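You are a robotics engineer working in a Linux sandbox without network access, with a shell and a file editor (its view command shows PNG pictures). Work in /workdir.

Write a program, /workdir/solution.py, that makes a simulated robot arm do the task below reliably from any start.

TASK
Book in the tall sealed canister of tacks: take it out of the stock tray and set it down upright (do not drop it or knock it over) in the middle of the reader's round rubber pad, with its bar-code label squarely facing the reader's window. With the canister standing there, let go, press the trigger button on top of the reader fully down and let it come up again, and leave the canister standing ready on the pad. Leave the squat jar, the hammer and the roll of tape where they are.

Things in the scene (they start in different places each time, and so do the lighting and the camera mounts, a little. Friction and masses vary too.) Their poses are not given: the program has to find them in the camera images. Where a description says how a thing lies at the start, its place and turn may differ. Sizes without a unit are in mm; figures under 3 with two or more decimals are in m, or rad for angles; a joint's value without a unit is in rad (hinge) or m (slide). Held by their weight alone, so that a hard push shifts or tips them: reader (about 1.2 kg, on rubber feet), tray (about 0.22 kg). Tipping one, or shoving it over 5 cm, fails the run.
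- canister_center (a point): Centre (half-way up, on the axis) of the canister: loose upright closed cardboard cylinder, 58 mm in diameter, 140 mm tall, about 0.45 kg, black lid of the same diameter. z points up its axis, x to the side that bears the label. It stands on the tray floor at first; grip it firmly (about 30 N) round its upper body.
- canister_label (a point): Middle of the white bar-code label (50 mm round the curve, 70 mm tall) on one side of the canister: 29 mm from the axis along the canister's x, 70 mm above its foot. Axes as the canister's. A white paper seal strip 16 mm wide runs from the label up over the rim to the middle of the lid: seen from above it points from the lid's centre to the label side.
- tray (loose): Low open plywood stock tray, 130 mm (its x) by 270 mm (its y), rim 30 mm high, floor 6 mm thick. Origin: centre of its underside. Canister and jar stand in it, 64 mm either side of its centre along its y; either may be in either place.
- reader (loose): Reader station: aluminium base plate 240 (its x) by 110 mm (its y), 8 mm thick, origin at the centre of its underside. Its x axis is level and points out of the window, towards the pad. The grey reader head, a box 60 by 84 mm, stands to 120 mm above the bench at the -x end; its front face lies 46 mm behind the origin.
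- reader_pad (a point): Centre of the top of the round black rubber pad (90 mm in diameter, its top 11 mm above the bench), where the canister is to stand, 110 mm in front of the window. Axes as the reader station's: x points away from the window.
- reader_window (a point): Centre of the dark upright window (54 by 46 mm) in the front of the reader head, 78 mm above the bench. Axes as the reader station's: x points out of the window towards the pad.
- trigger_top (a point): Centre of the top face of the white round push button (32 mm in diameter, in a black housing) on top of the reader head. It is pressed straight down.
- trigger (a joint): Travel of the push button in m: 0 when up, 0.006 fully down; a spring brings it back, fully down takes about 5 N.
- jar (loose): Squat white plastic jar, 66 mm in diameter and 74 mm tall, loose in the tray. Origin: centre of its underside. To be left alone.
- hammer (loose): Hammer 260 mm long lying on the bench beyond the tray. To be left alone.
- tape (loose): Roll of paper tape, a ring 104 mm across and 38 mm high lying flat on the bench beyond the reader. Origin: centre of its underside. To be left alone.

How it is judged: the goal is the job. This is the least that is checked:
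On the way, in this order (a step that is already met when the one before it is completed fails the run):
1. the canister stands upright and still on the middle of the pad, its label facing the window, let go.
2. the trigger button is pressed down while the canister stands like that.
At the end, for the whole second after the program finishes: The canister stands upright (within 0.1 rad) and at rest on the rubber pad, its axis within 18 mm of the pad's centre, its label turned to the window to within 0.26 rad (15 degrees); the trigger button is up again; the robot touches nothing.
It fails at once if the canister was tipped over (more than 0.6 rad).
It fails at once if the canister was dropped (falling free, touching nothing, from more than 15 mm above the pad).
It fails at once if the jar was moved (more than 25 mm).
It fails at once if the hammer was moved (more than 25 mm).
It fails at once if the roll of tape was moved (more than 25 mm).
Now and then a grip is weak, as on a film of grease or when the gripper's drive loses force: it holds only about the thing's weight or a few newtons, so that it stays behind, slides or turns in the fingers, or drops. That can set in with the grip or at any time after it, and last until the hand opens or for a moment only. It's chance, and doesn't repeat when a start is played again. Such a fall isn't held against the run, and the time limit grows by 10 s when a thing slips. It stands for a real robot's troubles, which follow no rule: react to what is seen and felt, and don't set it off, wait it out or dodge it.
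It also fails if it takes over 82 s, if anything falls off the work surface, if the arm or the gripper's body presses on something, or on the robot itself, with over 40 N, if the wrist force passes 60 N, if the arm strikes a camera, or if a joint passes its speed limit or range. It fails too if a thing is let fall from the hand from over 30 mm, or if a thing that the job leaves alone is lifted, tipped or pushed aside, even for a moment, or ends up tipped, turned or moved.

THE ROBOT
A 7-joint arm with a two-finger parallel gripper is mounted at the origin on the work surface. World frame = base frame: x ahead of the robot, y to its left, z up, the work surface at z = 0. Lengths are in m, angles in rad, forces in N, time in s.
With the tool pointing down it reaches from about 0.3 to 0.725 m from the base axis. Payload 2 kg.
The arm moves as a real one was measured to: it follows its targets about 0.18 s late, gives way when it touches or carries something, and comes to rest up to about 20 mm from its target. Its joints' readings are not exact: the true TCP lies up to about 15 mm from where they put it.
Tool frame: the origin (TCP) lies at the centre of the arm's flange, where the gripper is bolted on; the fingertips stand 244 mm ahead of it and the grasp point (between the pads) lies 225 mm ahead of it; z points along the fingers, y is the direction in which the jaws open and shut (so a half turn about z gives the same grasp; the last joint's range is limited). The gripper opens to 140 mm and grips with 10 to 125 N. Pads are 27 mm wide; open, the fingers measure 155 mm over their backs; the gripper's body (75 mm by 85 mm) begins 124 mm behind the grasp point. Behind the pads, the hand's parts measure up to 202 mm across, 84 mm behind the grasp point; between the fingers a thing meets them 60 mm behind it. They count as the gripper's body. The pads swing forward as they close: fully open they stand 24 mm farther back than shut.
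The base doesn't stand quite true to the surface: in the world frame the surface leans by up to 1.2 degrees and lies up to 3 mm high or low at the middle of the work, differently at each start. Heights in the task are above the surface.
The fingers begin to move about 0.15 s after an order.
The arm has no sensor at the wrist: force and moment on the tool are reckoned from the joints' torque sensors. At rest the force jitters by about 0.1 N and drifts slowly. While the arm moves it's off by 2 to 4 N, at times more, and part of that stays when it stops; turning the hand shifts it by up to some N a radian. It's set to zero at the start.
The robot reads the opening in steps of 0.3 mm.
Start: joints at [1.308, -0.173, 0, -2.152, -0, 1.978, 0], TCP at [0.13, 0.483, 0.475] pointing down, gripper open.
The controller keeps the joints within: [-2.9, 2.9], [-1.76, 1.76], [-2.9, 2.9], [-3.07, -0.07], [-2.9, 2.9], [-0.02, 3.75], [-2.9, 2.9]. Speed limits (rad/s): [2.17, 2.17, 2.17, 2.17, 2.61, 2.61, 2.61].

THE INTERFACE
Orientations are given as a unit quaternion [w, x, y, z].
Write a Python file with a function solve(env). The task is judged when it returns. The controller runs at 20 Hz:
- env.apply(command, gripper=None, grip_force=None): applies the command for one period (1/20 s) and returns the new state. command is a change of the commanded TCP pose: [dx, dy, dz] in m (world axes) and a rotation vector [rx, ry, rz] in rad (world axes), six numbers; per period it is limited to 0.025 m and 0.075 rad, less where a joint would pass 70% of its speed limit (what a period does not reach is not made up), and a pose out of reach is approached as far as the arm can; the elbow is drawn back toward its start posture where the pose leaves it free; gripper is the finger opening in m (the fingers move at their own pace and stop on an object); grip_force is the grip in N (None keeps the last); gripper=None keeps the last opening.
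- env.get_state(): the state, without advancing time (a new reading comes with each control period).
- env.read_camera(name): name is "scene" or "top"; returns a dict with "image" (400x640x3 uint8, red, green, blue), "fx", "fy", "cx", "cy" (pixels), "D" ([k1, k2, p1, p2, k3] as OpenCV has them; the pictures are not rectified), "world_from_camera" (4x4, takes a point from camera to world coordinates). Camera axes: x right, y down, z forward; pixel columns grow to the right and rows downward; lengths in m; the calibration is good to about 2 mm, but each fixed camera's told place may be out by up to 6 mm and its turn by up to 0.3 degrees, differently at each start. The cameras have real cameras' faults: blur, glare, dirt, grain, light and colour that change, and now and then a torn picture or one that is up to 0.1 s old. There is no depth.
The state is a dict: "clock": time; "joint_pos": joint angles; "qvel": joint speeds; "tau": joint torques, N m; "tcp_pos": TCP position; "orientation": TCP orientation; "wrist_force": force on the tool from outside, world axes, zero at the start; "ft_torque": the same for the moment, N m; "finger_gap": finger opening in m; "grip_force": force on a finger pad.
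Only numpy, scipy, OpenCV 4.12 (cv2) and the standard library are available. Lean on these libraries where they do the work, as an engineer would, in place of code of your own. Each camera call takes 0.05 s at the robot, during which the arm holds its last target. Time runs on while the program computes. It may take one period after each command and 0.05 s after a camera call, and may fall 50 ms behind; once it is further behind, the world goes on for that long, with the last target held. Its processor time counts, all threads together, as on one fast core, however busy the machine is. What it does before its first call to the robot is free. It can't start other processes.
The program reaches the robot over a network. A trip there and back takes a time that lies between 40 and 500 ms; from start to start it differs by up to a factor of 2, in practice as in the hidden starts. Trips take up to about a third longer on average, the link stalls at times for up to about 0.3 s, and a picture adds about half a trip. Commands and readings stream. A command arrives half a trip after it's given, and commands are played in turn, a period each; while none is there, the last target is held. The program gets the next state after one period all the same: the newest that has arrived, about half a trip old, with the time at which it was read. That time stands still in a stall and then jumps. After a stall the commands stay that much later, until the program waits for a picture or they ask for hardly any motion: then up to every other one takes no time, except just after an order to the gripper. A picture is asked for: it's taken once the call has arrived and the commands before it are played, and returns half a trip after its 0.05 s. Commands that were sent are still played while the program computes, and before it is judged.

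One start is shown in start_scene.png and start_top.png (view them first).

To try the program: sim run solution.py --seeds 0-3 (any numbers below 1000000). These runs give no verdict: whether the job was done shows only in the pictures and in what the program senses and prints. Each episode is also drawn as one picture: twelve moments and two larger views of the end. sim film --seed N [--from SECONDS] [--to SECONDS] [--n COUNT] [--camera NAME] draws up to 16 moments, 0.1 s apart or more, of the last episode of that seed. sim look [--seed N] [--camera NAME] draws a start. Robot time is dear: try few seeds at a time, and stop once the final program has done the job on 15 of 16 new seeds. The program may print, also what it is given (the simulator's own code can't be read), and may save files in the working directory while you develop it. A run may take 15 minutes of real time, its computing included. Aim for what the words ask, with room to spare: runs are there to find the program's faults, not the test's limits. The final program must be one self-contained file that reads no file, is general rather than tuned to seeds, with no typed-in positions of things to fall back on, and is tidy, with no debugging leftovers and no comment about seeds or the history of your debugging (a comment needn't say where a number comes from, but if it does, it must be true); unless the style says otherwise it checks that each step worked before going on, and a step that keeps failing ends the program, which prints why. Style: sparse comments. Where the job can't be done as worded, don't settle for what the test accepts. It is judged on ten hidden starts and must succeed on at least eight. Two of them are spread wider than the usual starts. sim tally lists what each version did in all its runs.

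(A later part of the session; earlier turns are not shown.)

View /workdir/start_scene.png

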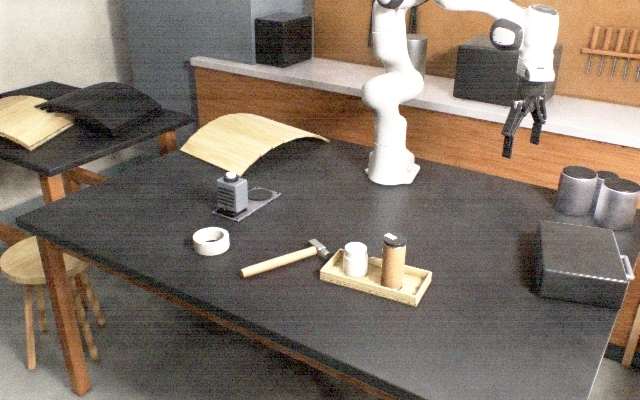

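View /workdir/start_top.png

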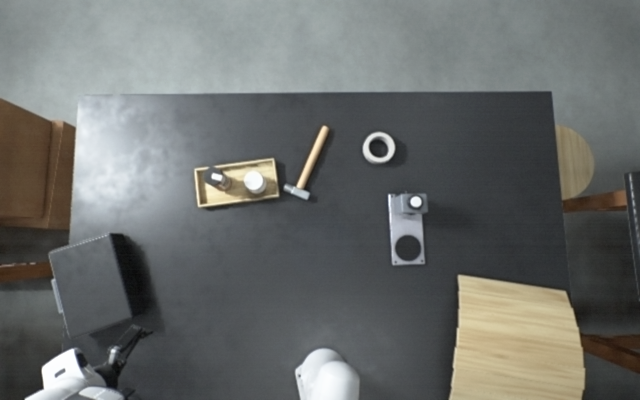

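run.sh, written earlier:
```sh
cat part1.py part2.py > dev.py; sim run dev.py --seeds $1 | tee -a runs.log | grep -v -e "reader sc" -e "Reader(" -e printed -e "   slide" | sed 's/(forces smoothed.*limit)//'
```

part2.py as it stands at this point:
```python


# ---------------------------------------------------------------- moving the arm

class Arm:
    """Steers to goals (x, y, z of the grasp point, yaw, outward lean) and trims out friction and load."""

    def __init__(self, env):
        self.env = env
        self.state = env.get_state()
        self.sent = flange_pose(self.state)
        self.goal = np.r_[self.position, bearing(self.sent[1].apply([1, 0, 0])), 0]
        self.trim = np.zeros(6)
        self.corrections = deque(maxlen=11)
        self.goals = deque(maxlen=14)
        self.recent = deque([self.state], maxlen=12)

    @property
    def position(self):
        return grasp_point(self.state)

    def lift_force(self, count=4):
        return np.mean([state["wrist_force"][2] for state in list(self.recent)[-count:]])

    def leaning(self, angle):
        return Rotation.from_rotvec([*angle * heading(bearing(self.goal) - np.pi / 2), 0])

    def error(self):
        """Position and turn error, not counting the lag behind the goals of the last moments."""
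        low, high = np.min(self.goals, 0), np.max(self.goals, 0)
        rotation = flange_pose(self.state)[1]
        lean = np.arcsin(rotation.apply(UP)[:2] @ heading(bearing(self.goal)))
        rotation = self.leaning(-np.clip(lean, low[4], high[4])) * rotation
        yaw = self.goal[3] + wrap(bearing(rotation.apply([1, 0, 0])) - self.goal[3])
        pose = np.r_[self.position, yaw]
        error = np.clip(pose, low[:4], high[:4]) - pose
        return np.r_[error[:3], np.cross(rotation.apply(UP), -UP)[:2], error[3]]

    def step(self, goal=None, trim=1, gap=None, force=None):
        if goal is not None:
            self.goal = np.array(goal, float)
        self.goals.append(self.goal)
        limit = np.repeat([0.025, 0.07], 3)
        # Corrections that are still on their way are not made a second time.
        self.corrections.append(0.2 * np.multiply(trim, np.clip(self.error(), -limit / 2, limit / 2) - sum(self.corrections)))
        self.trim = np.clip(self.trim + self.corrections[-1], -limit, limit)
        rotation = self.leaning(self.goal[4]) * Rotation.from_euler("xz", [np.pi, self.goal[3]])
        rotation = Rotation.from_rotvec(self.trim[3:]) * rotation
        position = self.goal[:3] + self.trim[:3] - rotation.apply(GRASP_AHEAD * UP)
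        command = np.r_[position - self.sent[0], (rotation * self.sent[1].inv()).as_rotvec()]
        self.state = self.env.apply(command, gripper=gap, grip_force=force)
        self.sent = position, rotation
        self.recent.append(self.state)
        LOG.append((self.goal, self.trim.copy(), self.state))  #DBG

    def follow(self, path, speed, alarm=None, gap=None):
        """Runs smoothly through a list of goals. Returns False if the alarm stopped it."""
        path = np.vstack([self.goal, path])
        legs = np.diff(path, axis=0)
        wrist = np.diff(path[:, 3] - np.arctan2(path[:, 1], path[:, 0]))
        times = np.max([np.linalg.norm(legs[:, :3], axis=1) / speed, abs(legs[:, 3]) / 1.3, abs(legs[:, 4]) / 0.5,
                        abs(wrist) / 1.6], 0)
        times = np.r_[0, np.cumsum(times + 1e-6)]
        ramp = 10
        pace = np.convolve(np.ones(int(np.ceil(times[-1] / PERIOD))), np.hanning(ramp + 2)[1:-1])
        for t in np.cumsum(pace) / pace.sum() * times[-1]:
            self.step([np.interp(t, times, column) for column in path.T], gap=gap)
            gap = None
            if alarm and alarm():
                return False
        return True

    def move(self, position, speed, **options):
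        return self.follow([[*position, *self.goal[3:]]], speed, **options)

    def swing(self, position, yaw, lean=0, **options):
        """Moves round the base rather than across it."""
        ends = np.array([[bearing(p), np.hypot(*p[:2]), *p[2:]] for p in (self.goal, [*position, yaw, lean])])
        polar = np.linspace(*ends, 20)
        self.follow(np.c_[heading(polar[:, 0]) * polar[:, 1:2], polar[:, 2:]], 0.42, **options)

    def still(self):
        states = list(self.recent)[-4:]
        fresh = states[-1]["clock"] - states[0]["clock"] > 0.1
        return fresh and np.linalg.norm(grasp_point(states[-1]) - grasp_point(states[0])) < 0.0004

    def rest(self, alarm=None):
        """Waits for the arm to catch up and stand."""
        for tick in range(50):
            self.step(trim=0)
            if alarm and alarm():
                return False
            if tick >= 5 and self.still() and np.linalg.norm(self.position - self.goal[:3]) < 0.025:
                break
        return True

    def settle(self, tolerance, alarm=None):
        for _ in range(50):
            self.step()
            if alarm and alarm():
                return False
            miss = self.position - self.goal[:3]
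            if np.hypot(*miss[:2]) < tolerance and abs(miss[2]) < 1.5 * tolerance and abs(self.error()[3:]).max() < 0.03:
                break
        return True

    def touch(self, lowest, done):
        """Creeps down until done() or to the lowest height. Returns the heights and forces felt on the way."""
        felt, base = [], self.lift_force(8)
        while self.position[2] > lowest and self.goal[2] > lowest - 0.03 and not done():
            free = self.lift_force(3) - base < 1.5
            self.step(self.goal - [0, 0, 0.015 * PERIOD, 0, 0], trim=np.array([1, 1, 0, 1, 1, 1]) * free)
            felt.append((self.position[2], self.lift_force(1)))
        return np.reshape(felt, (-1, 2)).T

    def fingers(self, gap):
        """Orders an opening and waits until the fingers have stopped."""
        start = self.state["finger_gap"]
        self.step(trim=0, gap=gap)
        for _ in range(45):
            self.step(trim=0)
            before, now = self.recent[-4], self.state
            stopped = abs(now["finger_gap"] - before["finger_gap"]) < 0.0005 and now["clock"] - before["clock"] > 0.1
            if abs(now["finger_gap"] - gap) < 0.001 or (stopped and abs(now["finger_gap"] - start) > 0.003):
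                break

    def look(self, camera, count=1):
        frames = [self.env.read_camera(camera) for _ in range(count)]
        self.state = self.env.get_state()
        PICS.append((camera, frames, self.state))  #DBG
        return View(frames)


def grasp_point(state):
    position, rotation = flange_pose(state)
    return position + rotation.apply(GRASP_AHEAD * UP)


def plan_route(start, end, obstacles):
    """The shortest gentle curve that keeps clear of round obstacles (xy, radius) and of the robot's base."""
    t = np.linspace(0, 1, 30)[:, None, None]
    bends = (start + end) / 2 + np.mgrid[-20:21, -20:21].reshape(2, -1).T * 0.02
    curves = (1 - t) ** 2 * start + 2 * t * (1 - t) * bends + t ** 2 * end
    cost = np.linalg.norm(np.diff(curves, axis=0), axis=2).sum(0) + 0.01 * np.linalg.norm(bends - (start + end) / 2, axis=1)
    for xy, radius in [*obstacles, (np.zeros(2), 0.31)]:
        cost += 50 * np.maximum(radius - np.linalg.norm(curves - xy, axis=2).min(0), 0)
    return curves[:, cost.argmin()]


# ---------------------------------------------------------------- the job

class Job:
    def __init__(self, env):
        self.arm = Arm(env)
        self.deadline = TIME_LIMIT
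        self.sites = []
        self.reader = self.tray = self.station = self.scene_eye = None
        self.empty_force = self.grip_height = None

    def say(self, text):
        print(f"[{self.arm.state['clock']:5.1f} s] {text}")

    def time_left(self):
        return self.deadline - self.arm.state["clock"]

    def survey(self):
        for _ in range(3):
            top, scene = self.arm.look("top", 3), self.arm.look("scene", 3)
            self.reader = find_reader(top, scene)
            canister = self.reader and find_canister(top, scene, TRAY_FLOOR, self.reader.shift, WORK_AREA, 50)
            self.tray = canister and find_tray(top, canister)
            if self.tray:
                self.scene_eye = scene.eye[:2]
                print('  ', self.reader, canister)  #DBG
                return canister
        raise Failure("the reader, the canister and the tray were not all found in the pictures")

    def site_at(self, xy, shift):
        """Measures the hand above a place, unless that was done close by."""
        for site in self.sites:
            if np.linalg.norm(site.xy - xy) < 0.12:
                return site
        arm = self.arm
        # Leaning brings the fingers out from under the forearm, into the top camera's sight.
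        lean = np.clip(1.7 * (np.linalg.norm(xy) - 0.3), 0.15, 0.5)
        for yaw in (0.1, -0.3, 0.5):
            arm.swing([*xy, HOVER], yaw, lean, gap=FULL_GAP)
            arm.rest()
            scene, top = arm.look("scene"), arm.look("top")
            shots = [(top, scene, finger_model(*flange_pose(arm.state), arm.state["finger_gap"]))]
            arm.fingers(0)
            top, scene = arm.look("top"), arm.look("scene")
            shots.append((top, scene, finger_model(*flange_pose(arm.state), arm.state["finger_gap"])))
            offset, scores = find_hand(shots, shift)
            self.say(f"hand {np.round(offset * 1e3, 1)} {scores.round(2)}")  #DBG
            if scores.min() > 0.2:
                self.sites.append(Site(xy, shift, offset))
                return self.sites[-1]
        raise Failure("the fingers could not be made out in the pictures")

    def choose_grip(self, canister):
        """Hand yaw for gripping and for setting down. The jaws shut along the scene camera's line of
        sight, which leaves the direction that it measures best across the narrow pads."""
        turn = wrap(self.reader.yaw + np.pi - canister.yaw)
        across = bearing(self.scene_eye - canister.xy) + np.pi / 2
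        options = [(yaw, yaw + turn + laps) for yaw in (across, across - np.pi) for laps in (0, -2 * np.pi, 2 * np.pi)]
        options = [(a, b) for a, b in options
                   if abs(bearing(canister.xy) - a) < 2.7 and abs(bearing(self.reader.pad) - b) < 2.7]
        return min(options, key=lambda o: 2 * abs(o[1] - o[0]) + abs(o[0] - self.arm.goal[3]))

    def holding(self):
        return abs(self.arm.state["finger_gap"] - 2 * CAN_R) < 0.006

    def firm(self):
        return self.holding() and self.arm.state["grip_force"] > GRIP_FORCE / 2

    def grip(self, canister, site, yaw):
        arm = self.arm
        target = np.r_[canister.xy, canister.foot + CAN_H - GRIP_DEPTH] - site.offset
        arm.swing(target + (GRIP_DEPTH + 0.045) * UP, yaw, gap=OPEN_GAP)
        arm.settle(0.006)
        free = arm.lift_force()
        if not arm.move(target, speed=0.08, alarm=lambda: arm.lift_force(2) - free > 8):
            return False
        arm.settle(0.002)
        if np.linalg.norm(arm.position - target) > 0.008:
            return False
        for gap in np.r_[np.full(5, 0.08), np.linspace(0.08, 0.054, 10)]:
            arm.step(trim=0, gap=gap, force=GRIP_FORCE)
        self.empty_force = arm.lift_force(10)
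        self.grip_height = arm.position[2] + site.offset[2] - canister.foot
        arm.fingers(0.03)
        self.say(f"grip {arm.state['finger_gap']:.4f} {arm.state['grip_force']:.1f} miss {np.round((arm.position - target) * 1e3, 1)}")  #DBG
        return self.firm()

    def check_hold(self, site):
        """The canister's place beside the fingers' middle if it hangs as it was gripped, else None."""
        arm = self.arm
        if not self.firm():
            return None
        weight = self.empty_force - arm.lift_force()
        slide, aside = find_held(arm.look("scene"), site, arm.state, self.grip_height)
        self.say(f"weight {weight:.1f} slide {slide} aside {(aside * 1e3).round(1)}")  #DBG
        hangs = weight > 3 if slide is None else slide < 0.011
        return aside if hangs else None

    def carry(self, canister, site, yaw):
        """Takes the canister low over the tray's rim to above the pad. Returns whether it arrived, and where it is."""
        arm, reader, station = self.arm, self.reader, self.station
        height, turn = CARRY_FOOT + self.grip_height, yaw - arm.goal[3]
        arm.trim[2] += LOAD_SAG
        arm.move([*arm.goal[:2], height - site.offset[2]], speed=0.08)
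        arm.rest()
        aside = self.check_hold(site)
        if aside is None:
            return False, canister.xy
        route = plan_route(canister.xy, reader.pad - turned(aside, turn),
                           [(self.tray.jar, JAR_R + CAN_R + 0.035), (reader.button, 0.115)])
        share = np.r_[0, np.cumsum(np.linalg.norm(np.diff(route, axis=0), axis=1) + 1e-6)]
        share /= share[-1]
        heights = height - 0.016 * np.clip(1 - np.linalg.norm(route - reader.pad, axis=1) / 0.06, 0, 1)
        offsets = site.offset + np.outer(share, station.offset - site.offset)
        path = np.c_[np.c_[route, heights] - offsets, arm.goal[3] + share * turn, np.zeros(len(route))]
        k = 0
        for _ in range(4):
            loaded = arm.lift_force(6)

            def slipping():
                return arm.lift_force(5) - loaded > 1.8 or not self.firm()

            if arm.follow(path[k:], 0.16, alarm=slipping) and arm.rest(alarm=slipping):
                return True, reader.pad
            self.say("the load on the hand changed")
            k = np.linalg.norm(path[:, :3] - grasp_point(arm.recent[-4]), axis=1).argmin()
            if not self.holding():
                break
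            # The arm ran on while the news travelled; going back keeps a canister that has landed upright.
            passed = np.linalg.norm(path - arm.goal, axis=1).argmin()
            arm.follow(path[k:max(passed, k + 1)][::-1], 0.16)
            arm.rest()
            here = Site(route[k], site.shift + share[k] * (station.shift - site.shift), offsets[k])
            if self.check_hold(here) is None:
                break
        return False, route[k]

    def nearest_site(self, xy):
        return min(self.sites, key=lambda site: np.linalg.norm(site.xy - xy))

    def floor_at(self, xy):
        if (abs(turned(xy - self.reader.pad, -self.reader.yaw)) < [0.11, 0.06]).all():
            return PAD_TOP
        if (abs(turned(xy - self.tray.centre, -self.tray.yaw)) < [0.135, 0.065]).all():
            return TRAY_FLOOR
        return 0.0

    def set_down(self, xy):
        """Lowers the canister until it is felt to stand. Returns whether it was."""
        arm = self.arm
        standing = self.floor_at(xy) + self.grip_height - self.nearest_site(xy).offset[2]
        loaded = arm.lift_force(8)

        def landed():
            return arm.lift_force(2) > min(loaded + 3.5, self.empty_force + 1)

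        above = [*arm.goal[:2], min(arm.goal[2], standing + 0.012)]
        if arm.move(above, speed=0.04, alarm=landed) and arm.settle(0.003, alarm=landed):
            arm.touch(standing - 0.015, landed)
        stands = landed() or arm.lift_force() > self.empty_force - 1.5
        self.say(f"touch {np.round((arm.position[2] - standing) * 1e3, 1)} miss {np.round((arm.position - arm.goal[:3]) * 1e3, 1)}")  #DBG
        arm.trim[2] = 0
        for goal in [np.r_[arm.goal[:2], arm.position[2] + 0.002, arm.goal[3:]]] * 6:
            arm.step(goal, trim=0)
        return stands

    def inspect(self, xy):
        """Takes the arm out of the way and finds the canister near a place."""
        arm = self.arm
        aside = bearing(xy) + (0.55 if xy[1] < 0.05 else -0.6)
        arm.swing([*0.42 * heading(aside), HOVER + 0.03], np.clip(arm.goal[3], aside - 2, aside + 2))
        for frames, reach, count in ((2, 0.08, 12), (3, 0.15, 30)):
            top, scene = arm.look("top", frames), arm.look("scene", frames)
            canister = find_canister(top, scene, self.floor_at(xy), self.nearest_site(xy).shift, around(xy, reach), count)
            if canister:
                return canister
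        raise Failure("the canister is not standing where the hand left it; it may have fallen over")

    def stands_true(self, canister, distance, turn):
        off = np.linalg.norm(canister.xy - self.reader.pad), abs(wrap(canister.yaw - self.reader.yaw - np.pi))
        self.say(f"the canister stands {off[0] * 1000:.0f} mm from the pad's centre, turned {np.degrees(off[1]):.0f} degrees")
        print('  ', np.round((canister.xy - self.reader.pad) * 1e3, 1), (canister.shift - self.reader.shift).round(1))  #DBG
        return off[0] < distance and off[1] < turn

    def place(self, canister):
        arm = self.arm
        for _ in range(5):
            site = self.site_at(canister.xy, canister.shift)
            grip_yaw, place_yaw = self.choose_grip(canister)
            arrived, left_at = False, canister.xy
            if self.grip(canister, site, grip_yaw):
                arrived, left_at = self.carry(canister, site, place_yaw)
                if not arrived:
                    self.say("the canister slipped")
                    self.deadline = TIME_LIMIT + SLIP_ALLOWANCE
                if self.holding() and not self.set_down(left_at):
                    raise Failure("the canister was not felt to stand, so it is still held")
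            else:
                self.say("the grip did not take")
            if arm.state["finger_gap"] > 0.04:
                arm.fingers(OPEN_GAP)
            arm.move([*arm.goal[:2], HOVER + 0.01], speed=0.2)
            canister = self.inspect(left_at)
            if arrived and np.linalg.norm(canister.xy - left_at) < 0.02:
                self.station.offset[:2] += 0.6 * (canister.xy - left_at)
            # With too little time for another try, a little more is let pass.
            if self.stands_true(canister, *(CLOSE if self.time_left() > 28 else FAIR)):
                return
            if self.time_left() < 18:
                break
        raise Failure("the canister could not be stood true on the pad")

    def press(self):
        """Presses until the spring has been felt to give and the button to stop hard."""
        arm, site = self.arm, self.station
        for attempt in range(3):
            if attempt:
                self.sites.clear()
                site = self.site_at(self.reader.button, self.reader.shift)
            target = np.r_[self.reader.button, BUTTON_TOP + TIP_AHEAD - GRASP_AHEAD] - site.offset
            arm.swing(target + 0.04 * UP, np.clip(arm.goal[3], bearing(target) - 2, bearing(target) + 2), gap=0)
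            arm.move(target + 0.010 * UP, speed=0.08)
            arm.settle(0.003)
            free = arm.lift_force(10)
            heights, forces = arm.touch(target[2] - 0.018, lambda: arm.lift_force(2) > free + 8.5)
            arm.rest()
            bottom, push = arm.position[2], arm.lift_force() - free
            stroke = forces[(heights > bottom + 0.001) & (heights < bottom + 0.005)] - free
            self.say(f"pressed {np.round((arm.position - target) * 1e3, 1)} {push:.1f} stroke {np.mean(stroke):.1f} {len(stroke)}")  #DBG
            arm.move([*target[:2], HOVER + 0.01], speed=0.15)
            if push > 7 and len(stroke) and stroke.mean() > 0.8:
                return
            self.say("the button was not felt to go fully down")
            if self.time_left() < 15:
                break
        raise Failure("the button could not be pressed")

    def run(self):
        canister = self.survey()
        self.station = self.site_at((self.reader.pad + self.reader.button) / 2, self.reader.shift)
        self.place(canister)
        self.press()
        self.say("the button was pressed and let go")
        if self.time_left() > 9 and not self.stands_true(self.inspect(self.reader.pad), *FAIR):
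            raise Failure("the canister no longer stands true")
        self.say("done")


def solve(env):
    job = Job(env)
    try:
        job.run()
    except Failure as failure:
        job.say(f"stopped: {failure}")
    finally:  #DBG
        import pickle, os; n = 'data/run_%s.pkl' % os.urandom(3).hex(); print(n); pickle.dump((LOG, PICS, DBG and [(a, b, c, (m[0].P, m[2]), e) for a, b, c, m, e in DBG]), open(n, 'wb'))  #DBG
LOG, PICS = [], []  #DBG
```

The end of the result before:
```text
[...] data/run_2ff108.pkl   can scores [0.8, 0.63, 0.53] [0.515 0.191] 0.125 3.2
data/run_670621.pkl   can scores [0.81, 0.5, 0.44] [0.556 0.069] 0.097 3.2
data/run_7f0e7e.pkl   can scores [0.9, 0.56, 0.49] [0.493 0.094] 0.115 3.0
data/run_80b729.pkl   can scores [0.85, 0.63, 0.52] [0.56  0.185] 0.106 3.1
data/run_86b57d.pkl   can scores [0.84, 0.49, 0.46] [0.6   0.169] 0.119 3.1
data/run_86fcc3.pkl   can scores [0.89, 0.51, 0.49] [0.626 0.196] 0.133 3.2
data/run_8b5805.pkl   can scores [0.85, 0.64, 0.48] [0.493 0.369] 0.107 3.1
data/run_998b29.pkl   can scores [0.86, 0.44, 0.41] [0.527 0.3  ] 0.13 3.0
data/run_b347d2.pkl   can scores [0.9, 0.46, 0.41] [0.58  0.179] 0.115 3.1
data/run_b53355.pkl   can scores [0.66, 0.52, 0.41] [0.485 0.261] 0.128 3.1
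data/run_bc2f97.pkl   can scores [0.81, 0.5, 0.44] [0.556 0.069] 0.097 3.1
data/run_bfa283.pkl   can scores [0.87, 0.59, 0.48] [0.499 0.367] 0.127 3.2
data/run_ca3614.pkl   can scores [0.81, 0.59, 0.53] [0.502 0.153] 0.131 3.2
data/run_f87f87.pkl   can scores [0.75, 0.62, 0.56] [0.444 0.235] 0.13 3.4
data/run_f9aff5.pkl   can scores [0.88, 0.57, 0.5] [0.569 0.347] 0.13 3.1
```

```bash
cd /workdir; sh run.sh 11,14 | grep -v -e "can scores" -e drawn
cat dev.py > inj.py; cat >> inj.py <<'E'
_solve=solve
class Loose:
    def __init__(s,env): s.env=env; s.p=None; s.on=False; s.done=False
    def fake(s,st):
        if s.on: st=dict(st,finger_gap=.0575,grip_force=30.)
        return st
    def get_state(s): return s.fake(s.env.get_state())
    def read_camera(s,n): return s.env.read_camera(n)
    def apply(s,c,gripper=None,grip_force=None):
        st=s.env.get_state()
        if st['grip_force']>20 and s.p is None: s.p=st['tcp_pos'][:2].copy()
        if s.on and gripper is not None and gripper>.07: s.on=False
        if not s.done and s.p is not None and np.linalg.norm(st['tcp_pos'][:2]-s.p)>.17:
            s.on=s.done=True; gripper=.0582; print('loosen',st['clock'])
        return s.fake(s.env.apply(c,gripper=gripper,grip_force=grip_force))
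def solve(env): _solve(Loose(env))
E
sim run inj.py --seeds 7,12 | grep -v -e "reader sc" -e "Reader("
```

```text
seed 11: stopped at 10.13 s: the program stopped with an error, or used up its computing time (10.13 s, 1.35 s of it while the program computed)
  peaks : {'wrist_N': 3.67, 'joint_speed': 0.32}
    Traceback (most recent call last):
      File "/workdir/dev.py", line 822, in solve
        job.run()
        ~~~~~~~^^
      File "/workdir/dev.py", line 810, in run
        self.station = self.site_at((self.reader.pad + self.reader.button) / 2, self.reader.shift)
                       ~~~~~~~~~~~~^^^^^^^^^^^^^^^^^^^^^^^^^^^^^^^^^^^^^^^^^^^^^^^^^^^^^^^^^^^^^^^
      File "/workdir/dev.py", line 616, in site_at
        offset, scores = find_hand(shots, shift)
                         ~~~~~~~~~^^^^^^^^^^^^^^
      File "/workdir/dev.py", line 383, in find_hand
        DBG.append((change, template, np.subtract(window[:2], area[:2]), maps[-1], centre))  #DBG
        ^^^
    NameError: name 'DBG' is not defined
    
    During handling of the above exception, another exception occurred:
    
    Traceback (most recent call last):
      File "/workdir/dev.py", line 826, in solve
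        import pickle, os; n = 'data/run_%s.pkl' % os.urandom(3).hex(); print(n); pickle.dump((LOG, PICS, DBG and [(a, b, c, (m[0].P, m[2]), e) for a, b, c, m, e in DBG]), open(n, 'wb'))  #DBG
                                                                                                          ^^^
    NameError: name 'DBG' is not defined
    data/run_886fc0.pkl
seed 14: stopped at 8.42 s: the program stopped with an error, or used up its computing time (8.42 s, 1.59 s of it while the program computed)
  peaks : {'wrist_N': 2.47, 'joint_speed': 0.29}
    Traceback (most recent call last):
      File "/workdir/dev.py", line 822, in solve
        job.run()
        ~~~~~~~^^
      File "/workdir/dev.py", line 810, in run
        self.station = self.site_at((self.reader.pad + self.reader.button) / 2, self.reader.shift)
                       ~~~~~~~~~~~~^^^^^^^^^^^^^^^^^^^^^^^^^^^^^^^^^^^^^^^^^^^^^^^^^^^^^^^^^^^^^^^
      File "/workdir/dev.py", line 616, in site_at
        offset, scores = find_hand(shots, shift)
                         ~~~~~~~~~^^^^^^^^^^^^^^
      File "/workdir/dev.py", line 383, in find_hand
        DBG.append((change, template, np.subtract(window[:2], area[:2]), maps[-1], centre))  #DBG
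        ^^^
    NameError: name 'DBG' is not defined
    
    During handling of the above exception, another exception occurred:
    
    Traceback (most recent call last):
      File "/workdir/dev.py", line 826, in solve
        import pickle, os; n = 'data/run_%s.pkl' % os.urandom(3).hex(); print(n); pickle.dump((LOG, PICS, DBG and [(a, b, c, (m[0].P, m[2]), e) for a, b, c, m, e in DBG]), open(n, 'wb'))  #DBG
                                                                                                          ^^^
    NameError: name 'DBG' is not defined
    data/run_a5321d.pkl
2 run
seed 7: stopped at 10.22 s: the program stopped with an error, or used up its computing time (10.22 s, 2.34 s of it while the program computed)
  peaks (forces smoothed over 0.04 s; joint_speed as a share of its limit): {'wrist_N': 2.49, 'joint_speed': 0.32}
  printed:
    Traceback (most recent call last):
      File "/workdir/inj.py", line 822, in solve
        job.run()
        ~~~~~~~^^
      File "/workdir/inj.py", line 810, in run
        self.station = self.site_at((self.reader.pad + self.reader.button) / 2, self.reader.shift)
                       ~~~~~~~~~~~~^^^^^^^^^^^^^^^^^^^^^^^^^^^^^^^^^^^^^^^^^^^^^^^^^^^^^^^^^^^^^^^
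      File "/workdir/inj.py", line 616, in site_at
        offset, scores = find_hand(shots, shift)
                         ~~~~~~~~~^^^^^^^^^^^^^^
      File "/workdir/inj.py", line 383, in find_hand
        DBG.append((change, template, np.subtract(window[:2], area[:2]), maps[-1], centre))  #DBG
        ^^^
    NameError: name 'DBG' is not defined
    
    During handling of the above exception, another exception occurred:
    
    Traceback (most recent call last):
      File "/workdir/inj.py", line 843, in solve
        def solve(env): _solve(Loose(env))
                        ~~~~~~^^^^^^^^^^^^
      File "/workdir/inj.py", line 826, in solve
        import pickle, os; n = 'data/run_%s.pkl' % os.urandom(3).hex(); print(n); pickle.dump((LOG, PICS, DBG and [(a, b, c, (m[0].P, m[2]), e) for a, b, c, m, e in DBG]), open(n, 'wb'))  #DBG
                                                                                                          ^^^
    NameError: name 'DBG' is not defined
      can scores [0.81, 0.69, 0.52]
    data/run_e4c2cb.pkl
seed 12: stopped at 12.18 s: the program stopped with an error, or used up its computing time (12.18 s, 2.9 s of it while the program computed)
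  peaks (forces smoothed over 0.04 s; joint_speed as a share of its limit): {'wrist_N': 2.21, 'joint_speed': 0.33}
  printed:
    Traceback (most recent call last):
      File "/workdir/inj.py", line 822, in solve
        job.run()
        ~~~~~~~^^
      File "/workdir/inj.py", line 810, in run
        self.station = self.site_at((self.reader.pad + self.reader.button) / 2, self.reader.shift)
                       ~~~~~~~~~~~~^^^^^^^^^^^^^^^^^^^^^^^^^^^^^^^^^^^^^^^^^^^^^^^^^^^^^^^^^^^^^^^
      File "/workdir/inj.py", line 616, in site_at
        offset, scores = find_hand(shots, shift)
                         ~~~~~~~~~^^^^^^^^^^^^^^
      File "/workdir/inj.py", line 383, in find_hand
        DBG.append((change, template, np.subtract(window[:2], area[:2]), maps[-1], centre))  #DBG
        ^^^
    NameError: name 'DBG' is not defined
    
    During handling of the above exception, another exception occurred:
    
    Traceback (most recent call last):
      File "/workdir/inj.py", line 843, in solve
        def solve(env): _solve(Loose(env))
                        ~~~~~~^^^^^^^^^^^^
      File "/workdir/inj.py", line 826, in solve
        import pickle, os; n = 'data/run_%s.pkl' % os.urandom(3).hex(); print(n); pickle.dump((LOG, PICS, DBG and [(a, b, c, (m[0].P, m[2]), e) for a, b, c, m, e in DBG]), open(n, 'wb'))  #DBG
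                                                                                                          ^^^
    NameError: name 'DBG' is not defined
      can scores [0.9, 0.46, 0.41]
    data/run_e35a09.pkl
seed 7 drawn, picture: /workdir/pics/film_36_7.png
seed 12 drawn, picture: /workdir/pics/film_36_12.png
2 run
```

```bash
cd /workdir; rm data/run_886fc0.pkl data/run_a5321d.pkl data/run_e4c2cb.pkl data/run_e35a09.pkl; sed -i 's/^LOG, PICS = \[\], \[\]/LOG, PICS, DBG = [], [], []/' part2.py; tail -n 18 inj.py | sed -n '/^_solve/,$p' > injtail.py; cat part1.py part2.py > dev.py; cat dev.py injtail.py > inj.py; grep -v '#DBG' dev.py > solution.py; cat solution.py; head -3 injtail.py
```

```text
"""Books the canister in: tray -> reader pad, label to the window, then presses the trigger.

Things are found by fitting rendered models to the two cameras' pictures. The hand is measured in the
same pictures beside each work place, so that camera and joint errors cancel there.
"""
from collections import deque
from dataclasses import dataclass
from functools import cache

import cv2
import numpy as np
from scipy.ndimage import map_coordinates, maximum_filter
from scipy.optimize import least_squares, minimize
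from scipy.spatial.transform import Rotation

CAN_R, CAN_H = 0.029, 0.140
TRAY_FLOOR, TRAY_RIM, TRAY_SLOT = 0.006, 0.030, 0.064
JAR_R, JAR_TOP = 0.033, 0.080
PAD_R, PAD_TOP = 0.045, 0.011
BUTTON_R, BUTTON_TOP, BUTTON_BEHIND_PAD = 0.016, 0.141, 0.140
GRASP_AHEAD, TIP_AHEAD, FULL_GAP = 0.225, 0.244, 0.140
GRIP_DEPTH, GRIP_FORCE, OPEN_GAP = 0.047, 30, 0.12
CARRY_FOOT, HOVER = 0.046, 0.205
LOAD_SAG = 0.007
CLOSE, FAIR = (0.010, 0.13), (0.015, 0.22)  # accepted distance from the pad's centre and turn of the label
TIME_LIMIT, SLIP_ALLOWANCE, PERIOD = 82, 10, 0.05
WORK_AREA = (0.20, 0.85, -0.55, 0.55)
UP = np.array([0.0, 0.0, 1.0])


class Failure(Exception):
    pass


def wrap(angle):
    return (angle + np.pi) % (2 * np.pi) - np.pi


def heading(angle):
    return np.stack([np.cos(angle), np.sin(angle)], -1)


def bearing(vector):
    return np.arctan2(vector[1], vector[0])


def flange_pose(state):
    return np.asarray(state["tcp_pos"]), Rotation.from_quat(np.roll(state["orientation"], -1))


def turned(xy, angle):
    return Rotation.from_rotvec(angle * UP).apply([*xy, 0])[:2]


def blur(image, sigma):
    return cv2.GaussianBlur(image, (0, 0), sigma)


# ---------------------------------------------------------------- pictures and models

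class View:
    """An undistorted picture (several frames merged) with its projection."""

    def __init__(self, frames):
        first = frames[0]
        K = np.array([[first["fx"], 0, first["cx"]], [0, first["fy"], first["cy"]], [0, 0, 1]])
        stack = np.float32([frame["image"] for frame in frames])
        image = stack.mean(0) if len(frames) < 3 else (stack.sum(0) - stack.max(0) - stack.min(0)) / (len(frames) - 2)
        maps = cv2.initUndistortRectifyMap(K, np.asarray(first["D"]), None, K, image.shape[1::-1], cv2.CV_32FC1)
        self.image = cv2.remap(image, *maps, cv2.INTER_CUBIC, borderMode=cv2.BORDER_REPLICATE)
        pose = np.asarray(first["world_from_camera"])
        self.eye = pose[:3, 3]
        self.P = K @ np.linalg.inv(pose)[:3]

    def project(self, points):
        h = np.asarray(points) @ self.P[:, :3].T + self.P[:, 3]
        return h[..., :2] / h[..., 2:]

    def plan(self, area, height, cell):
        """Grey picture of an area at a height; columns run along x, rows along y."""
        x0, x1, y0, y1 = area
        H = self.P @ [[cell, 0, x0], [0, cell, y0], [0, 0, height], [0, 0, 1]]
        size = int((x1 - x0) / cell), int((y1 - y0) / cell)
        return cv2.warpPerspective(self.image.mean(2), H, size, flags=cv2.INTER_LINEAR | cv2.WARP_INVERSE_MAP,
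                                   borderMode=cv2.BORDER_REPLICATE)

    def window(self, parts, margin, shift=(0, 0)):
        pixels = self.project(np.vstack([points for points, _ in parts])) + shift
        size = self.image.shape[1::-1]
        low = np.clip(np.floor(pixels.min(0) - margin), 0, np.subtract(size, 1))
        high = np.clip(np.ceil(pixels.max(0) + margin), low + 1, size)
        return (*low.astype(int), *high.astype(int))

    def crop(self, window):
        return self.image[window[1]:window[3], window[0]:window[2]]

    def render(self, parts, window, shift=(0, 0), fine=4):
        """Soft mask per region (0 is the background) of convex parts painted in turn."""
        w, h = window[2] - window[0], window[3] - window[1]
        canvas = np.zeros((h * fine, w * fine), np.uint8)
        for points, region in parts:
            pixels = (self.project(points) + shift - window[:2] + 0.5) * fine - 0.5
            cv2.fillConvexPoly(canvas, cv2.convexHull(np.int32(np.round(pixels * 16))), region, shift=4)
        regions = range(max(region for _, region in parts) + 1)
        return [blur(cv2.resize(np.float32(canvas == k), (w, h), interpolation=cv2.INTER_AREA), 0.6) for k in regions]


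def cylinder(centre, radius, low, high, arc=(0, 2 * np.pi), count=24):
    ring = np.asarray(centre)[:2] + radius * heading(np.linspace(*arc, count))
    return np.vstack([np.c_[ring, np.full(count, z)] for z in (low, high)])


def box(centre, yaw, xs, ys, zs):
    corners = np.array([(x, y, z) for x in xs for y in ys for z in zs])
    return Rotation.from_rotvec(yaw * UP).apply(corners) + [centre[0], centre[1], 0]


# A cue: colour channel weights, the usual value of each region of the model, pixels of background included.
GREY, WARMTH = (1 / 3, 1 / 3, 1 / 3), (1, 0, -1)
CARDBOARD = (0, 1, 0, 0, 0, 0, 0)
CANISTER_CUES = [(GREY, (80, 140, 220, 50, 70, 245, 170), 0), (WARMTH, CARDBOARD, 0), (WARMTH, CARDBOARD, 2)]
READER_CUES = [(GREY, (75, 110, 65, 110, 140, 50, 250), 0)]


def canister_model(view, xy, yaw, foot):
    top = foot + CAN_H
    facing = bearing(view.eye[:2] - xy)

    def patch(half_width, low, high, region=2):
        ends = wrap(yaw - facing) + np.linspace(-half_width, half_width, 7) / CAN_R
        ends = facing + np.clip(ends, -np.pi / 2, np.pi / 2)
        return [(cylinder(xy, CAN_R, low, high, arc, 2), region) for arc in zip(ends, ends[1:]) if arc[1] > arc[0]]

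    return [(cylinder(xy, CAN_R, foot, top), 1),
            (cylinder(xy, CAN_R, top - 0.010, top), 3),
            *patch(0.025, foot + 0.035, foot + 0.105),
            *patch(0.019, foot + 0.042, foot + 0.098, 6),
            *patch(0.008, foot + 0.105, top),
            (cylinder(xy, CAN_R, top, top), 4),
            (box(xy, yaw, (-0.001, CAN_R + 0.001), (-0.008, 0.008), (top,)), 5)]


def reader_model(pad, yaw, button):
    head = (-0.030, 0.030), (-0.042, 0.042)
    return [(box(pad, yaw, (-0.184, 0.056), (-0.055, 0.055), (0.002, 0.008)), 1),
            (cylinder(pad, PAD_R, 0.008, PAD_TOP), 2),
            (box(button, yaw, *head, (0.008, 0.120)), 3),
            (box(button, yaw, *head, (0.120,)), 4),
            (cylinder(button, 0.022, 0.120, 0.132), 5),
            (cylinder(button, BUTTON_R, 0.132, BUTTON_TOP), 6)]


def misfit(image, masks):
    """What is left of a picture once each region is given its own smoothly varying colour."""
    model = np.zeros_like(image)
    for mask in masks:
        weight = mask ** 3
        mean = weight.ravel() @ image.reshape(-1, 3) / (weight.sum() + 1e-6)
        colour = (blur(image * weight[..., None], 3) + 0.003 * mean) / (blur(weight, 3)[..., None] + 0.003)
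        model += mask[..., None] * colour
    return (image - model).ravel()


def refine(residuals, start, steps):
    """Robust least squares with difference steps coarse enough for rendered pictures."""
    start, steps = np.asarray(start, float), np.asarray(steps, float)

    def scaled(u):
        return residuals(start + u * steps).astype(float)

    def jacobian(u):
        return np.stack([(scaled(u + d) - scaled(u - d)) / 2 for d in np.eye(len(u))], 1)

    fit = least_squares(scaled, np.zeros(len(start)), jacobian, loss="soft_l1", f_scale=30, max_nfev=7, xtol=0.02,
                        ftol=1e-4)
    return start + fit.x * steps


def correlate(image, template, mask=None):
    score = cv2.matchTemplate(image, template, cv2.TM_CCOEFF_NORMED, mask=mask)
    return np.nan_to_num(score, posinf=0, neginf=0)


def best_shift(view, parts, cues, rows, reach=10):
    """Match score and pixel shift of a model's uppermost rows."""
    left, upper, right, _ = view.window(parts, 2)
    window = left, upper, right, upper + rows
    area = view.crop(np.maximum(np.add(window, [-reach, -reach, reach, reach]), 0))
    if area.shape[:2] != (rows + 2 * reach, right - left + 2 * reach):
        return -1.0, np.zeros(2)
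    masks = np.stack(view.render(parts, window, fine=2), -1)
    score = 0
    for channel, values, surround in cues:
        image = area @ np.float32(channel)
        mask = cv2.dilate(np.float32(masks[..., 0] < 0.5), np.ones((2 * surround + 1,) * 2, np.uint8))
        mean, square = (cv2.matchTemplate(m, mask / mask.sum(), cv2.TM_CCORR) for m in (image, image ** 2))
        variance = np.maximum(square - mean ** 2, 0)
        score += correlate(image, masks @ np.float32(values[:masks.shape[2]]), mask) * np.sqrt(variance / (variance + 10 ** 2))
    _, best, _, place = cv2.minMaxLoc(score / len(cues))
    return best, np.array(place, float) - reach


def spots(view, area, height, radius, patterns, count, cell=0.003):
    """Best places (score, xy, pattern index) of round flat patterns f(x, y) lying at a height."""
    n = int(radius / cell)
    y, x = np.mgrid[-n:n + 1, -n:n + 1] * cell
    disc = np.float32(np.hypot(x, y) <= radius)
    plan = blur(view.plan(area, height, cell), 0.7)
    mean = cv2.filter2D(plan, -1, disc / disc.sum())
    spread = np.sqrt(np.maximum(cv2.filter2D(plan * plan, -1, disc / disc.sum()) - mean ** 2, 0) + 10 ** 2)
    scores = []
    for pattern in patterns:
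        template = blur(np.float32(pattern(x, y)), 0.8)
        template = (template - np.average(template, weights=disc)) * disc
        scores.append(cv2.filter2D(plan, -1, template / np.sqrt((template ** 2).sum() * disc.sum())) / spread)
    best, which = np.max(scores, 0), np.argmax(scores, 0)
    peaks = np.argwhere((best == maximum_filter(best, 9)) & (best > 0.1))
    found = [(best[r, c], np.array([area[0] + c * cell, area[2] + r * cell]), which[r, c]) for r, c in peaks]
    return sorted(found, key=lambda spot: -spot[0])[:count]


# ---------------------------------------------------------------- finding the things

@dataclass(eq=False)
class Reader:
    pad: np.ndarray
    yaw: float
    button: np.ndarray
    shift: np.ndarray  # pixels by which the scene camera disagrees with the top camera here


@dataclass(eq=False)
class Tray:
    centre: np.ndarray
    yaw: float  # of the long side
    jar: np.ndarray


@dataclass(eq=False)
class Site:
    xy: np.ndarray
    shift: np.ndarray
    offset: np.ndarray  # the hand as seen minus the hand as read


@dataclass(eq=False)
class Canister:
    xy: np.ndarray
    yaw: float
    foot: float
    shift: np.ndarray


def find_reader(top, scene):
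    pads = spots(top, WORK_AREA, PAD_TOP, 0.055, [lambda x, y: np.hypot(x, y) > PAD_R], 8)
    buttons = spots(top, WORK_AREA, BUTTON_TOP, 0.024, [lambda x, y: np.hypot(x, y) < BUTTON_R], 12)
    pairs = [(a + b, pad, button) for a, pad, _ in pads for b, button, _ in buttons
             if abs(np.linalg.norm(pad - button) - BUTTON_BEHIND_PAD) < 0.012]
    score, pad, button = max(pairs, key=lambda pair: pair[0], default=(0, None, None))
    if score < 1.1:
        return None
    start = [*pad, bearing(pad - button), *button]
    window = top.window(reader_model(pad, start[2], button), 4)
    p = refine(lambda p: misfit(top.crop(window), top.render(reader_model(p[:2], p[2], p[3:]), window)),
               start, [0.001, 0.001, 0.01, 0.001, 0.001])
    parts = reader_model(p[:2], p[2], p[3:])
    score, shift = best_shift(scene, parts[2:], READER_CUES, 18)
    if score < 0.4:
        return None
    window = scene.window(parts[3:], 5, shift)
    shift = refine(lambda s: misfit(scene.crop(window), scene.render(parts, window, s)), shift, [0.4, 0.4])
    return Reader(p[:2], p[2], p[3:], shift)


def around(xy, reach):
    return xy[0] - reach, xy[0] + reach, xy[1] - reach, xy[1] + reach


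def find_tray(top, canister):
    """The tray that the canister stands in, and the jar in it, or None."""
    yaws = np.arange(36) * np.pi / 36

    def outline(yaw):
        c, s = heading(yaw)

        def rim(x, y):
            outside = np.maximum(abs(c * x + s * y) - 0.135, abs(c * y - s * x) - 0.065)
            return -outside * np.exp(-(outside / 0.012) ** 2)

        return rim

    jars = spots(top, around(canister.xy, 0.22), JAR_TOP, 0.043, [lambda x, y: np.hypot(x, y) < JAR_R], 8)
    for _, centre, k in spots(top, around(canister.xy, 0.28), TRAY_RIM, 0.17, [outline(yaw) for yaw in yaws], 3, 0.006):
        slots = centre + np.outer([-1, 1], TRAY_SLOT * heading(yaws[k]))
        own, other = sorted(slots, key=lambda slot: np.linalg.norm(slot - canister.xy))
        if np.linalg.norm(own - canister.xy) < 0.05:
            return Tray(centre, yaws[k], next((xy for _, xy, _ in jars if np.linalg.norm(xy - other) < 0.04), other))
    return None


def find_canister(top, scene, foot, usual_shift, area, count):
    """The canister, upright with its foot at about the given height in an area, or None."""
    yaws = np.arange(24) * np.pi / 12

    def lid(yaw):
        c, s = heading(yaw)
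        return lambda x, y: (c * x + s * y > -0.001) & (abs(c * y - s * x) < 0.009)

    matches = []
    for seal_score, xy, k in spots(top, area, foot + CAN_H, CAN_R, [lid(yaw) for yaw in yaws], count):
        side_score, shift = best_shift(scene, canister_model(scene, xy, yaws[k], foot), CANISTER_CUES, 28)
        score = (seal_score + 2 * side_score) / 3 - 0.025 * max(np.linalg.norm(shift - usual_shift) - 3, 0)
        matches.append((score, xy, yaws[k], shift))
    score, xy, yaw, shift = max(matches, key=lambda match: match[0], default=(0, None, None, None))
    if score < 0.5:
        return None
    above = top.window(canister_model(top, xy, yaw, foot), 4)
    side = scene.window(canister_model(scene, xy, yaw, foot), 4, shift)
    side = (*side[:3], side[1] + 40)

    @cache
    def from_above(x, y, turn):
        return misfit(top.crop(above), top.render(canister_model(top, np.array([x, y]), turn, foot), above))

    @cache
    def from_side(turn, *pixels):
        return misfit(scene.crop(side), scene.render(canister_model(scene, xy, turn, foot), side, pixels))

    p = refine(lambda p: np.r_[from_above(*p[:3]), from_side(*p[2:])], [*xy, yaw, *shift],
               [0.001, 0.001, 0.05, 0.4, 0.4])
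    shift = p[3:] + scene.project([*xy, foot + CAN_H]) - scene.project([*p[:2], foot + CAN_H])
    return Canister(p[:2], wrap(p[2]), foot, shift)


def finger_model(position, rotation, gap):
    """Silhouette of the two finger linkages at a flange pose."""
    swing = np.arcsin(gap / 0.2 - 0.049)
    link = 0.1 * np.array([np.sin(swing), np.cos(swing)])
    inner, outer = np.array([0.0127, 0.072]), np.array([0.0306, 0.066])
    elbow = outer + 0.032 * np.array([np.sin(swing + 0.72), np.cos(swing + 0.72)])
    tip = np.array([gap / 2 + 0.004, inner[1] + link[1] + 0.068])
    bars = [(outer, elbow, 0.006, 0.010), (elbow, outer + link, 0.006, 0.0135), (inner, inner + link, 0.005, 0.018),
            (outer + link, inner + link, 0.006, 0.0135), (tip - [0, 0.06], tip, 0.004, 0.0135),
            (tip - [-0.006, 0.065], tip - [-0.004, 0.035], 0.004, 0.008)]
< truncated lines 345-503 >
...est(self, alarm=None):
        """Waits for the arm to catch up and stand."""
        for tick in range(50):
            self.step(trim=0)
            if alarm and alarm():
                return False
            if tick >= 5 and self.still() and np.linalg.norm(self.position - self.goal[:3]) < 0.025:
                break
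        return True

    def settle(self, tolerance, alarm=None):
        for _ in range(50):
            self.step()
            if alarm and alarm():
                return False
            miss = self.position - self.goal[:3]
            if np.hypot(*miss[:2]) < tolerance and abs(miss[2]) < 1.5 * tolerance and abs(self.error()[3:]).max() < 0.03:
                break
        return True

    def touch(self, lowest, done):
        """Creeps down until done() or to the lowest height. Returns the heights and forces felt on the way."""
        felt, base = [], self.lift_force(8)
        while self.position[2] > lowest and self.goal[2] > lowest - 0.03 and not done():
            free = self.lift_force(3) - base < 1.5
            self.step(self.goal - [0, 0, 0.015 * PERIOD, 0, 0], trim=np.array([1, 1, 0, 1, 1, 1]) * free)
            felt.append((self.position[2], self.lift_force(1)))
        return np.reshape(felt, (-1, 2)).T

    def fingers(self, gap):
        """Orders an opening and waits until the fingers have stopped."""
        start = self.state["finger_gap"]
        self.step(trim=0, gap=gap)
        for _ in range(45):
            self.step(trim=0)
            before, now = self.recent[-4], self.state
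            stopped = abs(now["finger_gap"] - before["finger_gap"]) < 0.0005 and now["clock"] - before["clock"] > 0.1
            if abs(now["finger_gap"] - gap) < 0.001 or (stopped and abs(now["finger_gap"] - start) > 0.003):
                break

    def look(self, camera, count=1):
        frames = [self.env.read_camera(camera) for _ in range(count)]
        self.state = self.env.get_state()
        return View(frames)


def grasp_point(state):
    position, rotation = flange_pose(state)
    return position + rotation.apply(GRASP_AHEAD * UP)


def plan_route(start, end, obstacles):
    """The shortest gentle curve that keeps clear of round obstacles (xy, radius) and of the robot's base."""
    t = np.linspace(0, 1, 30)[:, None, None]
    bends = (start + end) / 2 + np.mgrid[-20:21, -20:21].reshape(2, -1).T * 0.02
    curves = (1 - t) ** 2 * start + 2 * t * (1 - t) * bends + t ** 2 * end
    cost = np.linalg.norm(np.diff(curves, axis=0), axis=2).sum(0) + 0.01 * np.linalg.norm(bends - (start + end) / 2, axis=1)
    for xy, radius in [*obstacles, (np.zeros(2), 0.31)]:
        cost += 50 * np.maximum(radius - np.linalg.norm(curves - xy, axis=2).min(0), 0)
    return curves[:, cost.argmin()]


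# ---------------------------------------------------------------- the job

class Job:
    def __init__(self, env):
        self.arm = Arm(env)
        self.deadline = TIME_LIMIT
        self.sites = []
        self.reader = self.tray = self.station = self.scene_eye = None
        self.empty_force = self.grip_height = None

    def say(self, text):
        print(f"[{self.arm.state['clock']:5.1f} s] {text}")

    def time_left(self):
        return self.deadline - self.arm.state["clock"]

    def survey(self):
        for _ in range(3):
            top, scene = self.arm.look("top", 3), self.arm.look("scene", 3)
            self.reader = find_reader(top, scene)
            canister = self.reader and find_canister(top, scene, TRAY_FLOOR, self.reader.shift, WORK_AREA, 50)
            self.tray = canister and find_tray(top, canister)
            if self.tray:
                self.scene_eye = scene.eye[:2]
                return canister
        raise Failure("the reader, the canister and the tray were not all found in the pictures")

    def site_at(self, xy, shift):
        """Measures the hand above a place, unless that was done close by."""
        for site in self.sites:
            if np.linalg.norm(site.xy - xy) < 0.12:
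                return site
        arm = self.arm
        # Leaning brings the fingers out from under the forearm, into the top camera's sight.
        lean = np.clip(1.7 * (np.linalg.norm(xy) - 0.3), 0.15, 0.5)
        for yaw in (0.1, -0.3, 0.5):
            arm.swing([*xy, HOVER], yaw, lean, gap=FULL_GAP)
            arm.rest()
            scene, top = arm.look("scene"), arm.look("top")
            shots = [(top, scene, finger_model(*flange_pose(arm.state), arm.state["finger_gap"]))]
            arm.fingers(0)
            top, scene = arm.look("top"), arm.look("scene")
            shots.append((top, scene, finger_model(*flange_pose(arm.state), arm.state["finger_gap"])))
            offset, scores = find_hand(shots, shift)
            if scores.min() > 0.2:
                self.sites.append(Site(xy, shift, offset))
                return self.sites[-1]
        raise Failure("the fingers could not be made out in the pictures")

    def choose_grip(self, canister):
        """Hand yaw for gripping and for setting down. The jaws shut along the scene camera's line of
        sight, which leaves the direction that it measures best across the narrow pads."""
        turn = wrap(self.reader.yaw + np.pi - canister.yaw)
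        across = bearing(self.scene_eye - canister.xy) + np.pi / 2
        options = [(yaw, yaw + turn + laps) for yaw in (across, across - np.pi) for laps in (0, -2 * np.pi, 2 * np.pi)]
        options = [(a, b) for a, b in options
                   if abs(bearing(canister.xy) - a) < 2.7 and abs(bearing(self.reader.pad) - b) < 2.7]
        return min(options, key=lambda o: 2 * abs(o[1] - o[0]) + abs(o[0] - self.arm.goal[3]))

    def holding(self):
        return abs(self.arm.state["finger_gap"] - 2 * CAN_R) < 0.006

    def firm(self):
        return self.holding() and self.arm.state["grip_force"] > GRIP_FORCE / 2

    def grip(self, canister, site, yaw):
        arm = self.arm
        target = np.r_[canister.xy, canister.foot + CAN_H - GRIP_DEPTH] - site.offset
        arm.swing(target + (GRIP_DEPTH + 0.045) * UP, yaw, gap=OPEN_GAP)
        arm.settle(0.006)
        free = arm.lift_force()
        if not arm.move(target, speed=0.08, alarm=lambda: arm.lift_force(2) - free > 8):
            return False
        arm.settle(0.002)
        if np.linalg.norm(arm.position - target) > 0.008:
            return False
        for gap in np.r_[np.full(5, 0.08), np.linspace(0.08, 0.054, 10)]:
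            arm.step(trim=0, gap=gap, force=GRIP_FORCE)
        self.empty_force = arm.lift_force(10)
        self.grip_height = arm.position[2] + site.offset[2] - canister.foot
        arm.fingers(0.03)
        return self.firm()

    def check_hold(self, site):
        """The canister's place beside the fingers' middle if it hangs as it was gripped, else None."""
        arm = self.arm
        if not self.firm():
            return None
        weight = self.empty_force - arm.lift_force()
        slide, aside = find_held(arm.look("scene"), site, arm.state, self.grip_height)
        hangs = weight > 3 if slide is None else slide < 0.011
        return aside if hangs else None

    def carry(self, canister, site, yaw):
        """Takes the canister low over the tray's rim to above the pad. Returns whether it arrived, and where it is."""
        arm, reader, station = self.arm, self.reader, self.station
        height, turn = CARRY_FOOT + self.grip_height, yaw - arm.goal[3]
        arm.trim[2] += LOAD_SAG
        arm.move([*arm.goal[:2], height - site.offset[2]], speed=0.08)
        arm.rest()
        aside = self.check_hold(site)
        if aside is None:
            return False, canister.xy
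        route = plan_route(canister.xy, reader.pad - turned(aside, turn),
                           [(self.tray.jar, JAR_R + CAN_R + 0.035), (reader.button, 0.115)])
        share = np.r_[0, np.cumsum(np.linalg.norm(np.diff(route, axis=0), axis=1) + 1e-6)]
        share /= share[-1]
        heights = height - 0.016 * np.clip(1 - np.linalg.norm(route - reader.pad, axis=1) / 0.06, 0, 1)
        offsets = site.offset + np.outer(share, station.offset - site.offset)
        path = np.c_[np.c_[route, heights] - offsets, arm.goal[3] + share * turn, np.zeros(len(route))]
        k = 0
        for _ in range(4):
            loaded = arm.lift_force(6)

            def slipping():
                return arm.lift_force(5) - loaded > 1.8 or not self.firm()

            if arm.follow(path[k:], 0.16, alarm=slipping) and arm.rest(alarm=slipping):
                return True, reader.pad
            self.say("the load on the hand changed")
            k = np.linalg.norm(path[:, :3] - grasp_point(arm.recent[-4]), axis=1).argmin()
            if not self.holding():
                break
            # The arm ran on while the news travelled; going back keeps a canister that has landed upright.
            passed = np.linalg.norm(path - arm.goal, axis=1).argmin()
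            arm.follow(path[k:max(passed, k + 1)][::-1], 0.16)
            arm.rest()
            here = Site(route[k], site.shift + share[k] * (station.shift - site.shift), offsets[k])
            if self.check_hold(here) is None:
                break
        return False, route[k]

    def nearest_site(self, xy):
        return min(self.sites, key=lambda site: np.linalg.norm(site.xy - xy))

    def floor_at(self, xy):
        if (abs(turned(xy - self.reader.pad, -self.reader.yaw)) < [0.11, 0.06]).all():
            return PAD_TOP
        if (abs(turned(xy - self.tray.centre, -self.tray.yaw)) < [0.135, 0.065]).all():
            return TRAY_FLOOR
        return 0.0

    def set_down(self, xy):
        """Lowers the canister until it is felt to stand. Returns whether it was."""
        arm = self.arm
        standing = self.floor_at(xy) + self.grip_height - self.nearest_site(xy).offset[2]
        loaded = arm.lift_force(8)

        def landed():
            return arm.lift_force(2) > min(loaded + 3.5, self.empty_force + 1)

        above = [*arm.goal[:2], min(arm.goal[2], standing + 0.012)]
        if arm.move(above, speed=0.04, alarm=landed) and arm.settle(0.003, alarm=landed):
            arm.touch(standing - 0.015, landed)
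        stands = landed() or arm.lift_force() > self.empty_force - 1.5
        arm.trim[2] = 0
        for goal in [np.r_[arm.goal[:2], arm.position[2] + 0.002, arm.goal[3:]]] * 6:
            arm.step(goal, trim=0)
        return stands

    def inspect(self, xy):
        """Takes the arm out of the way and finds the canister near a place."""
        arm = self.arm
        aside = bearing(xy) + (0.55 if xy[1] < 0.05 else -0.6)
        arm.swing([*0.42 * heading(aside), HOVER + 0.03], np.clip(arm.goal[3], aside - 2, aside + 2))
        for frames, reach, count in ((2, 0.08, 12), (3, 0.15, 30)):
            top, scene = arm.look("top", frames), arm.look("scene", frames)
            canister = find_canister(top, scene, self.floor_at(xy), self.nearest_site(xy).shift, around(xy, reach), count)
            if canister:
                return canister
        raise Failure("the canister is not standing where the hand left it; it may have fallen over")

    def stands_true(self, canister, distance, turn):
        off = np.linalg.norm(canister.xy - self.reader.pad), abs(wrap(canister.yaw - self.reader.yaw - np.pi))
        self.say(f"the canister stands {off[0] * 1000:.0f} mm from the pad's centre, turned {np.degrees(off[1]):.0f} degrees")
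        return off[0] < distance and off[1] < turn

    def place(self, canister):
        arm = self.arm
        for _ in range(5):
            site = self.site_at(canister.xy, canister.shift)
            grip_yaw, place_yaw = self.choose_grip(canister)
            arrived, left_at = False, canister.xy
            if self.grip(canister, site, grip_yaw):
                arrived, left_at = self.carry(canister, site, place_yaw)
                if not arrived:
                    self.say("the canister slipped")
                    self.deadline = TIME_LIMIT + SLIP_ALLOWANCE
                if self.holding() and not self.set_down(left_at):
                    raise Failure("the canister was not felt to stand, so it is still held")
            else:
                self.say("the grip did not take")
            if arm.state["finger_gap"] > 0.04:
                arm.fingers(OPEN_GAP)
            arm.move([*arm.goal[:2], HOVER + 0.01], speed=0.2)
            canister = self.inspect(left_at)
            if arrived and np.linalg.norm(canister.xy - left_at) < 0.02:
                self.station.offset[:2] += 0.6 * (canister.xy - left_at)
            # With too little time for another try, a little more is let pass.
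            if self.stands_true(canister, *(CLOSE if self.time_left() > 28 else FAIR)):
                return
            if self.time_left() < 18:
                break
        raise Failure("the canister could not be stood true on the pad")

    def press(self):
        """Presses until the spring has been felt to give and the button to stop hard."""
        arm, site = self.arm, self.station
        for attempt in range(3):
            if attempt:
                self.sites.clear()
                site = self.site_at(self.reader.button, self.reader.shift)
            target = np.r_[self.reader.button, BUTTON_TOP + TIP_AHEAD - GRASP_AHEAD] - site.offset
            arm.swing(target + 0.04 * UP, np.clip(arm.goal[3], bearing(target) - 2, bearing(target) + 2), gap=0)
            arm.move(target + 0.010 * UP, speed=0.08)
            arm.settle(0.003)
            free = arm.lift_force(10)
            heights, forces = arm.touch(target[2] - 0.018, lambda: arm.lift_force(2) > free + 8.5)
            arm.rest()
            bottom, push = arm.position[2], arm.lift_force() - free
            stroke = forces[(heights > bottom + 0.001) & (heights < bottom + 0.005)] - free
            arm.move([*target[:2], HOVER + 0.01], speed=0.15)
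            if push > 7 and len(stroke) and stroke.mean() > 0.8:
                return
            self.say("the button was not felt to go fully down")
            if self.time_left() < 15:
                break
        raise Failure("the button could not be pressed")

    def run(self):
        canister = self.survey()
        self.station = self.site_at((self.reader.pad + self.reader.button) / 2, self.reader.shift)
        self.place(canister)
        self.press()
        self.say("the button was pressed and let go")
        if self.time_left() > 9 and not self.stands_true(self.inspect(self.reader.pad), *FAIR):
            raise Failure("the canister no longer stands true")
        self.say("done")


def solve(env):
    job = Job(env)
    try:
        job.run()
    except Failure as failure:
        job.say(f"stopped: {failure}")
_solve=solve
class Loose:
    def __init__(s,env): s.env=env; s.p=None; s.on=False; s.done=False
rm: cannot remove 'data/run_886fc0.pkl': No such file or directory
rm: cannot remove 'data/run_a5321d.pkl': No such file or directory
rm: cannot remove 'data/run_e4c2cb.pkl': No such file or directory
rm: cannot remove 'data/run_e35a09.pkl': No such file or directory
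```

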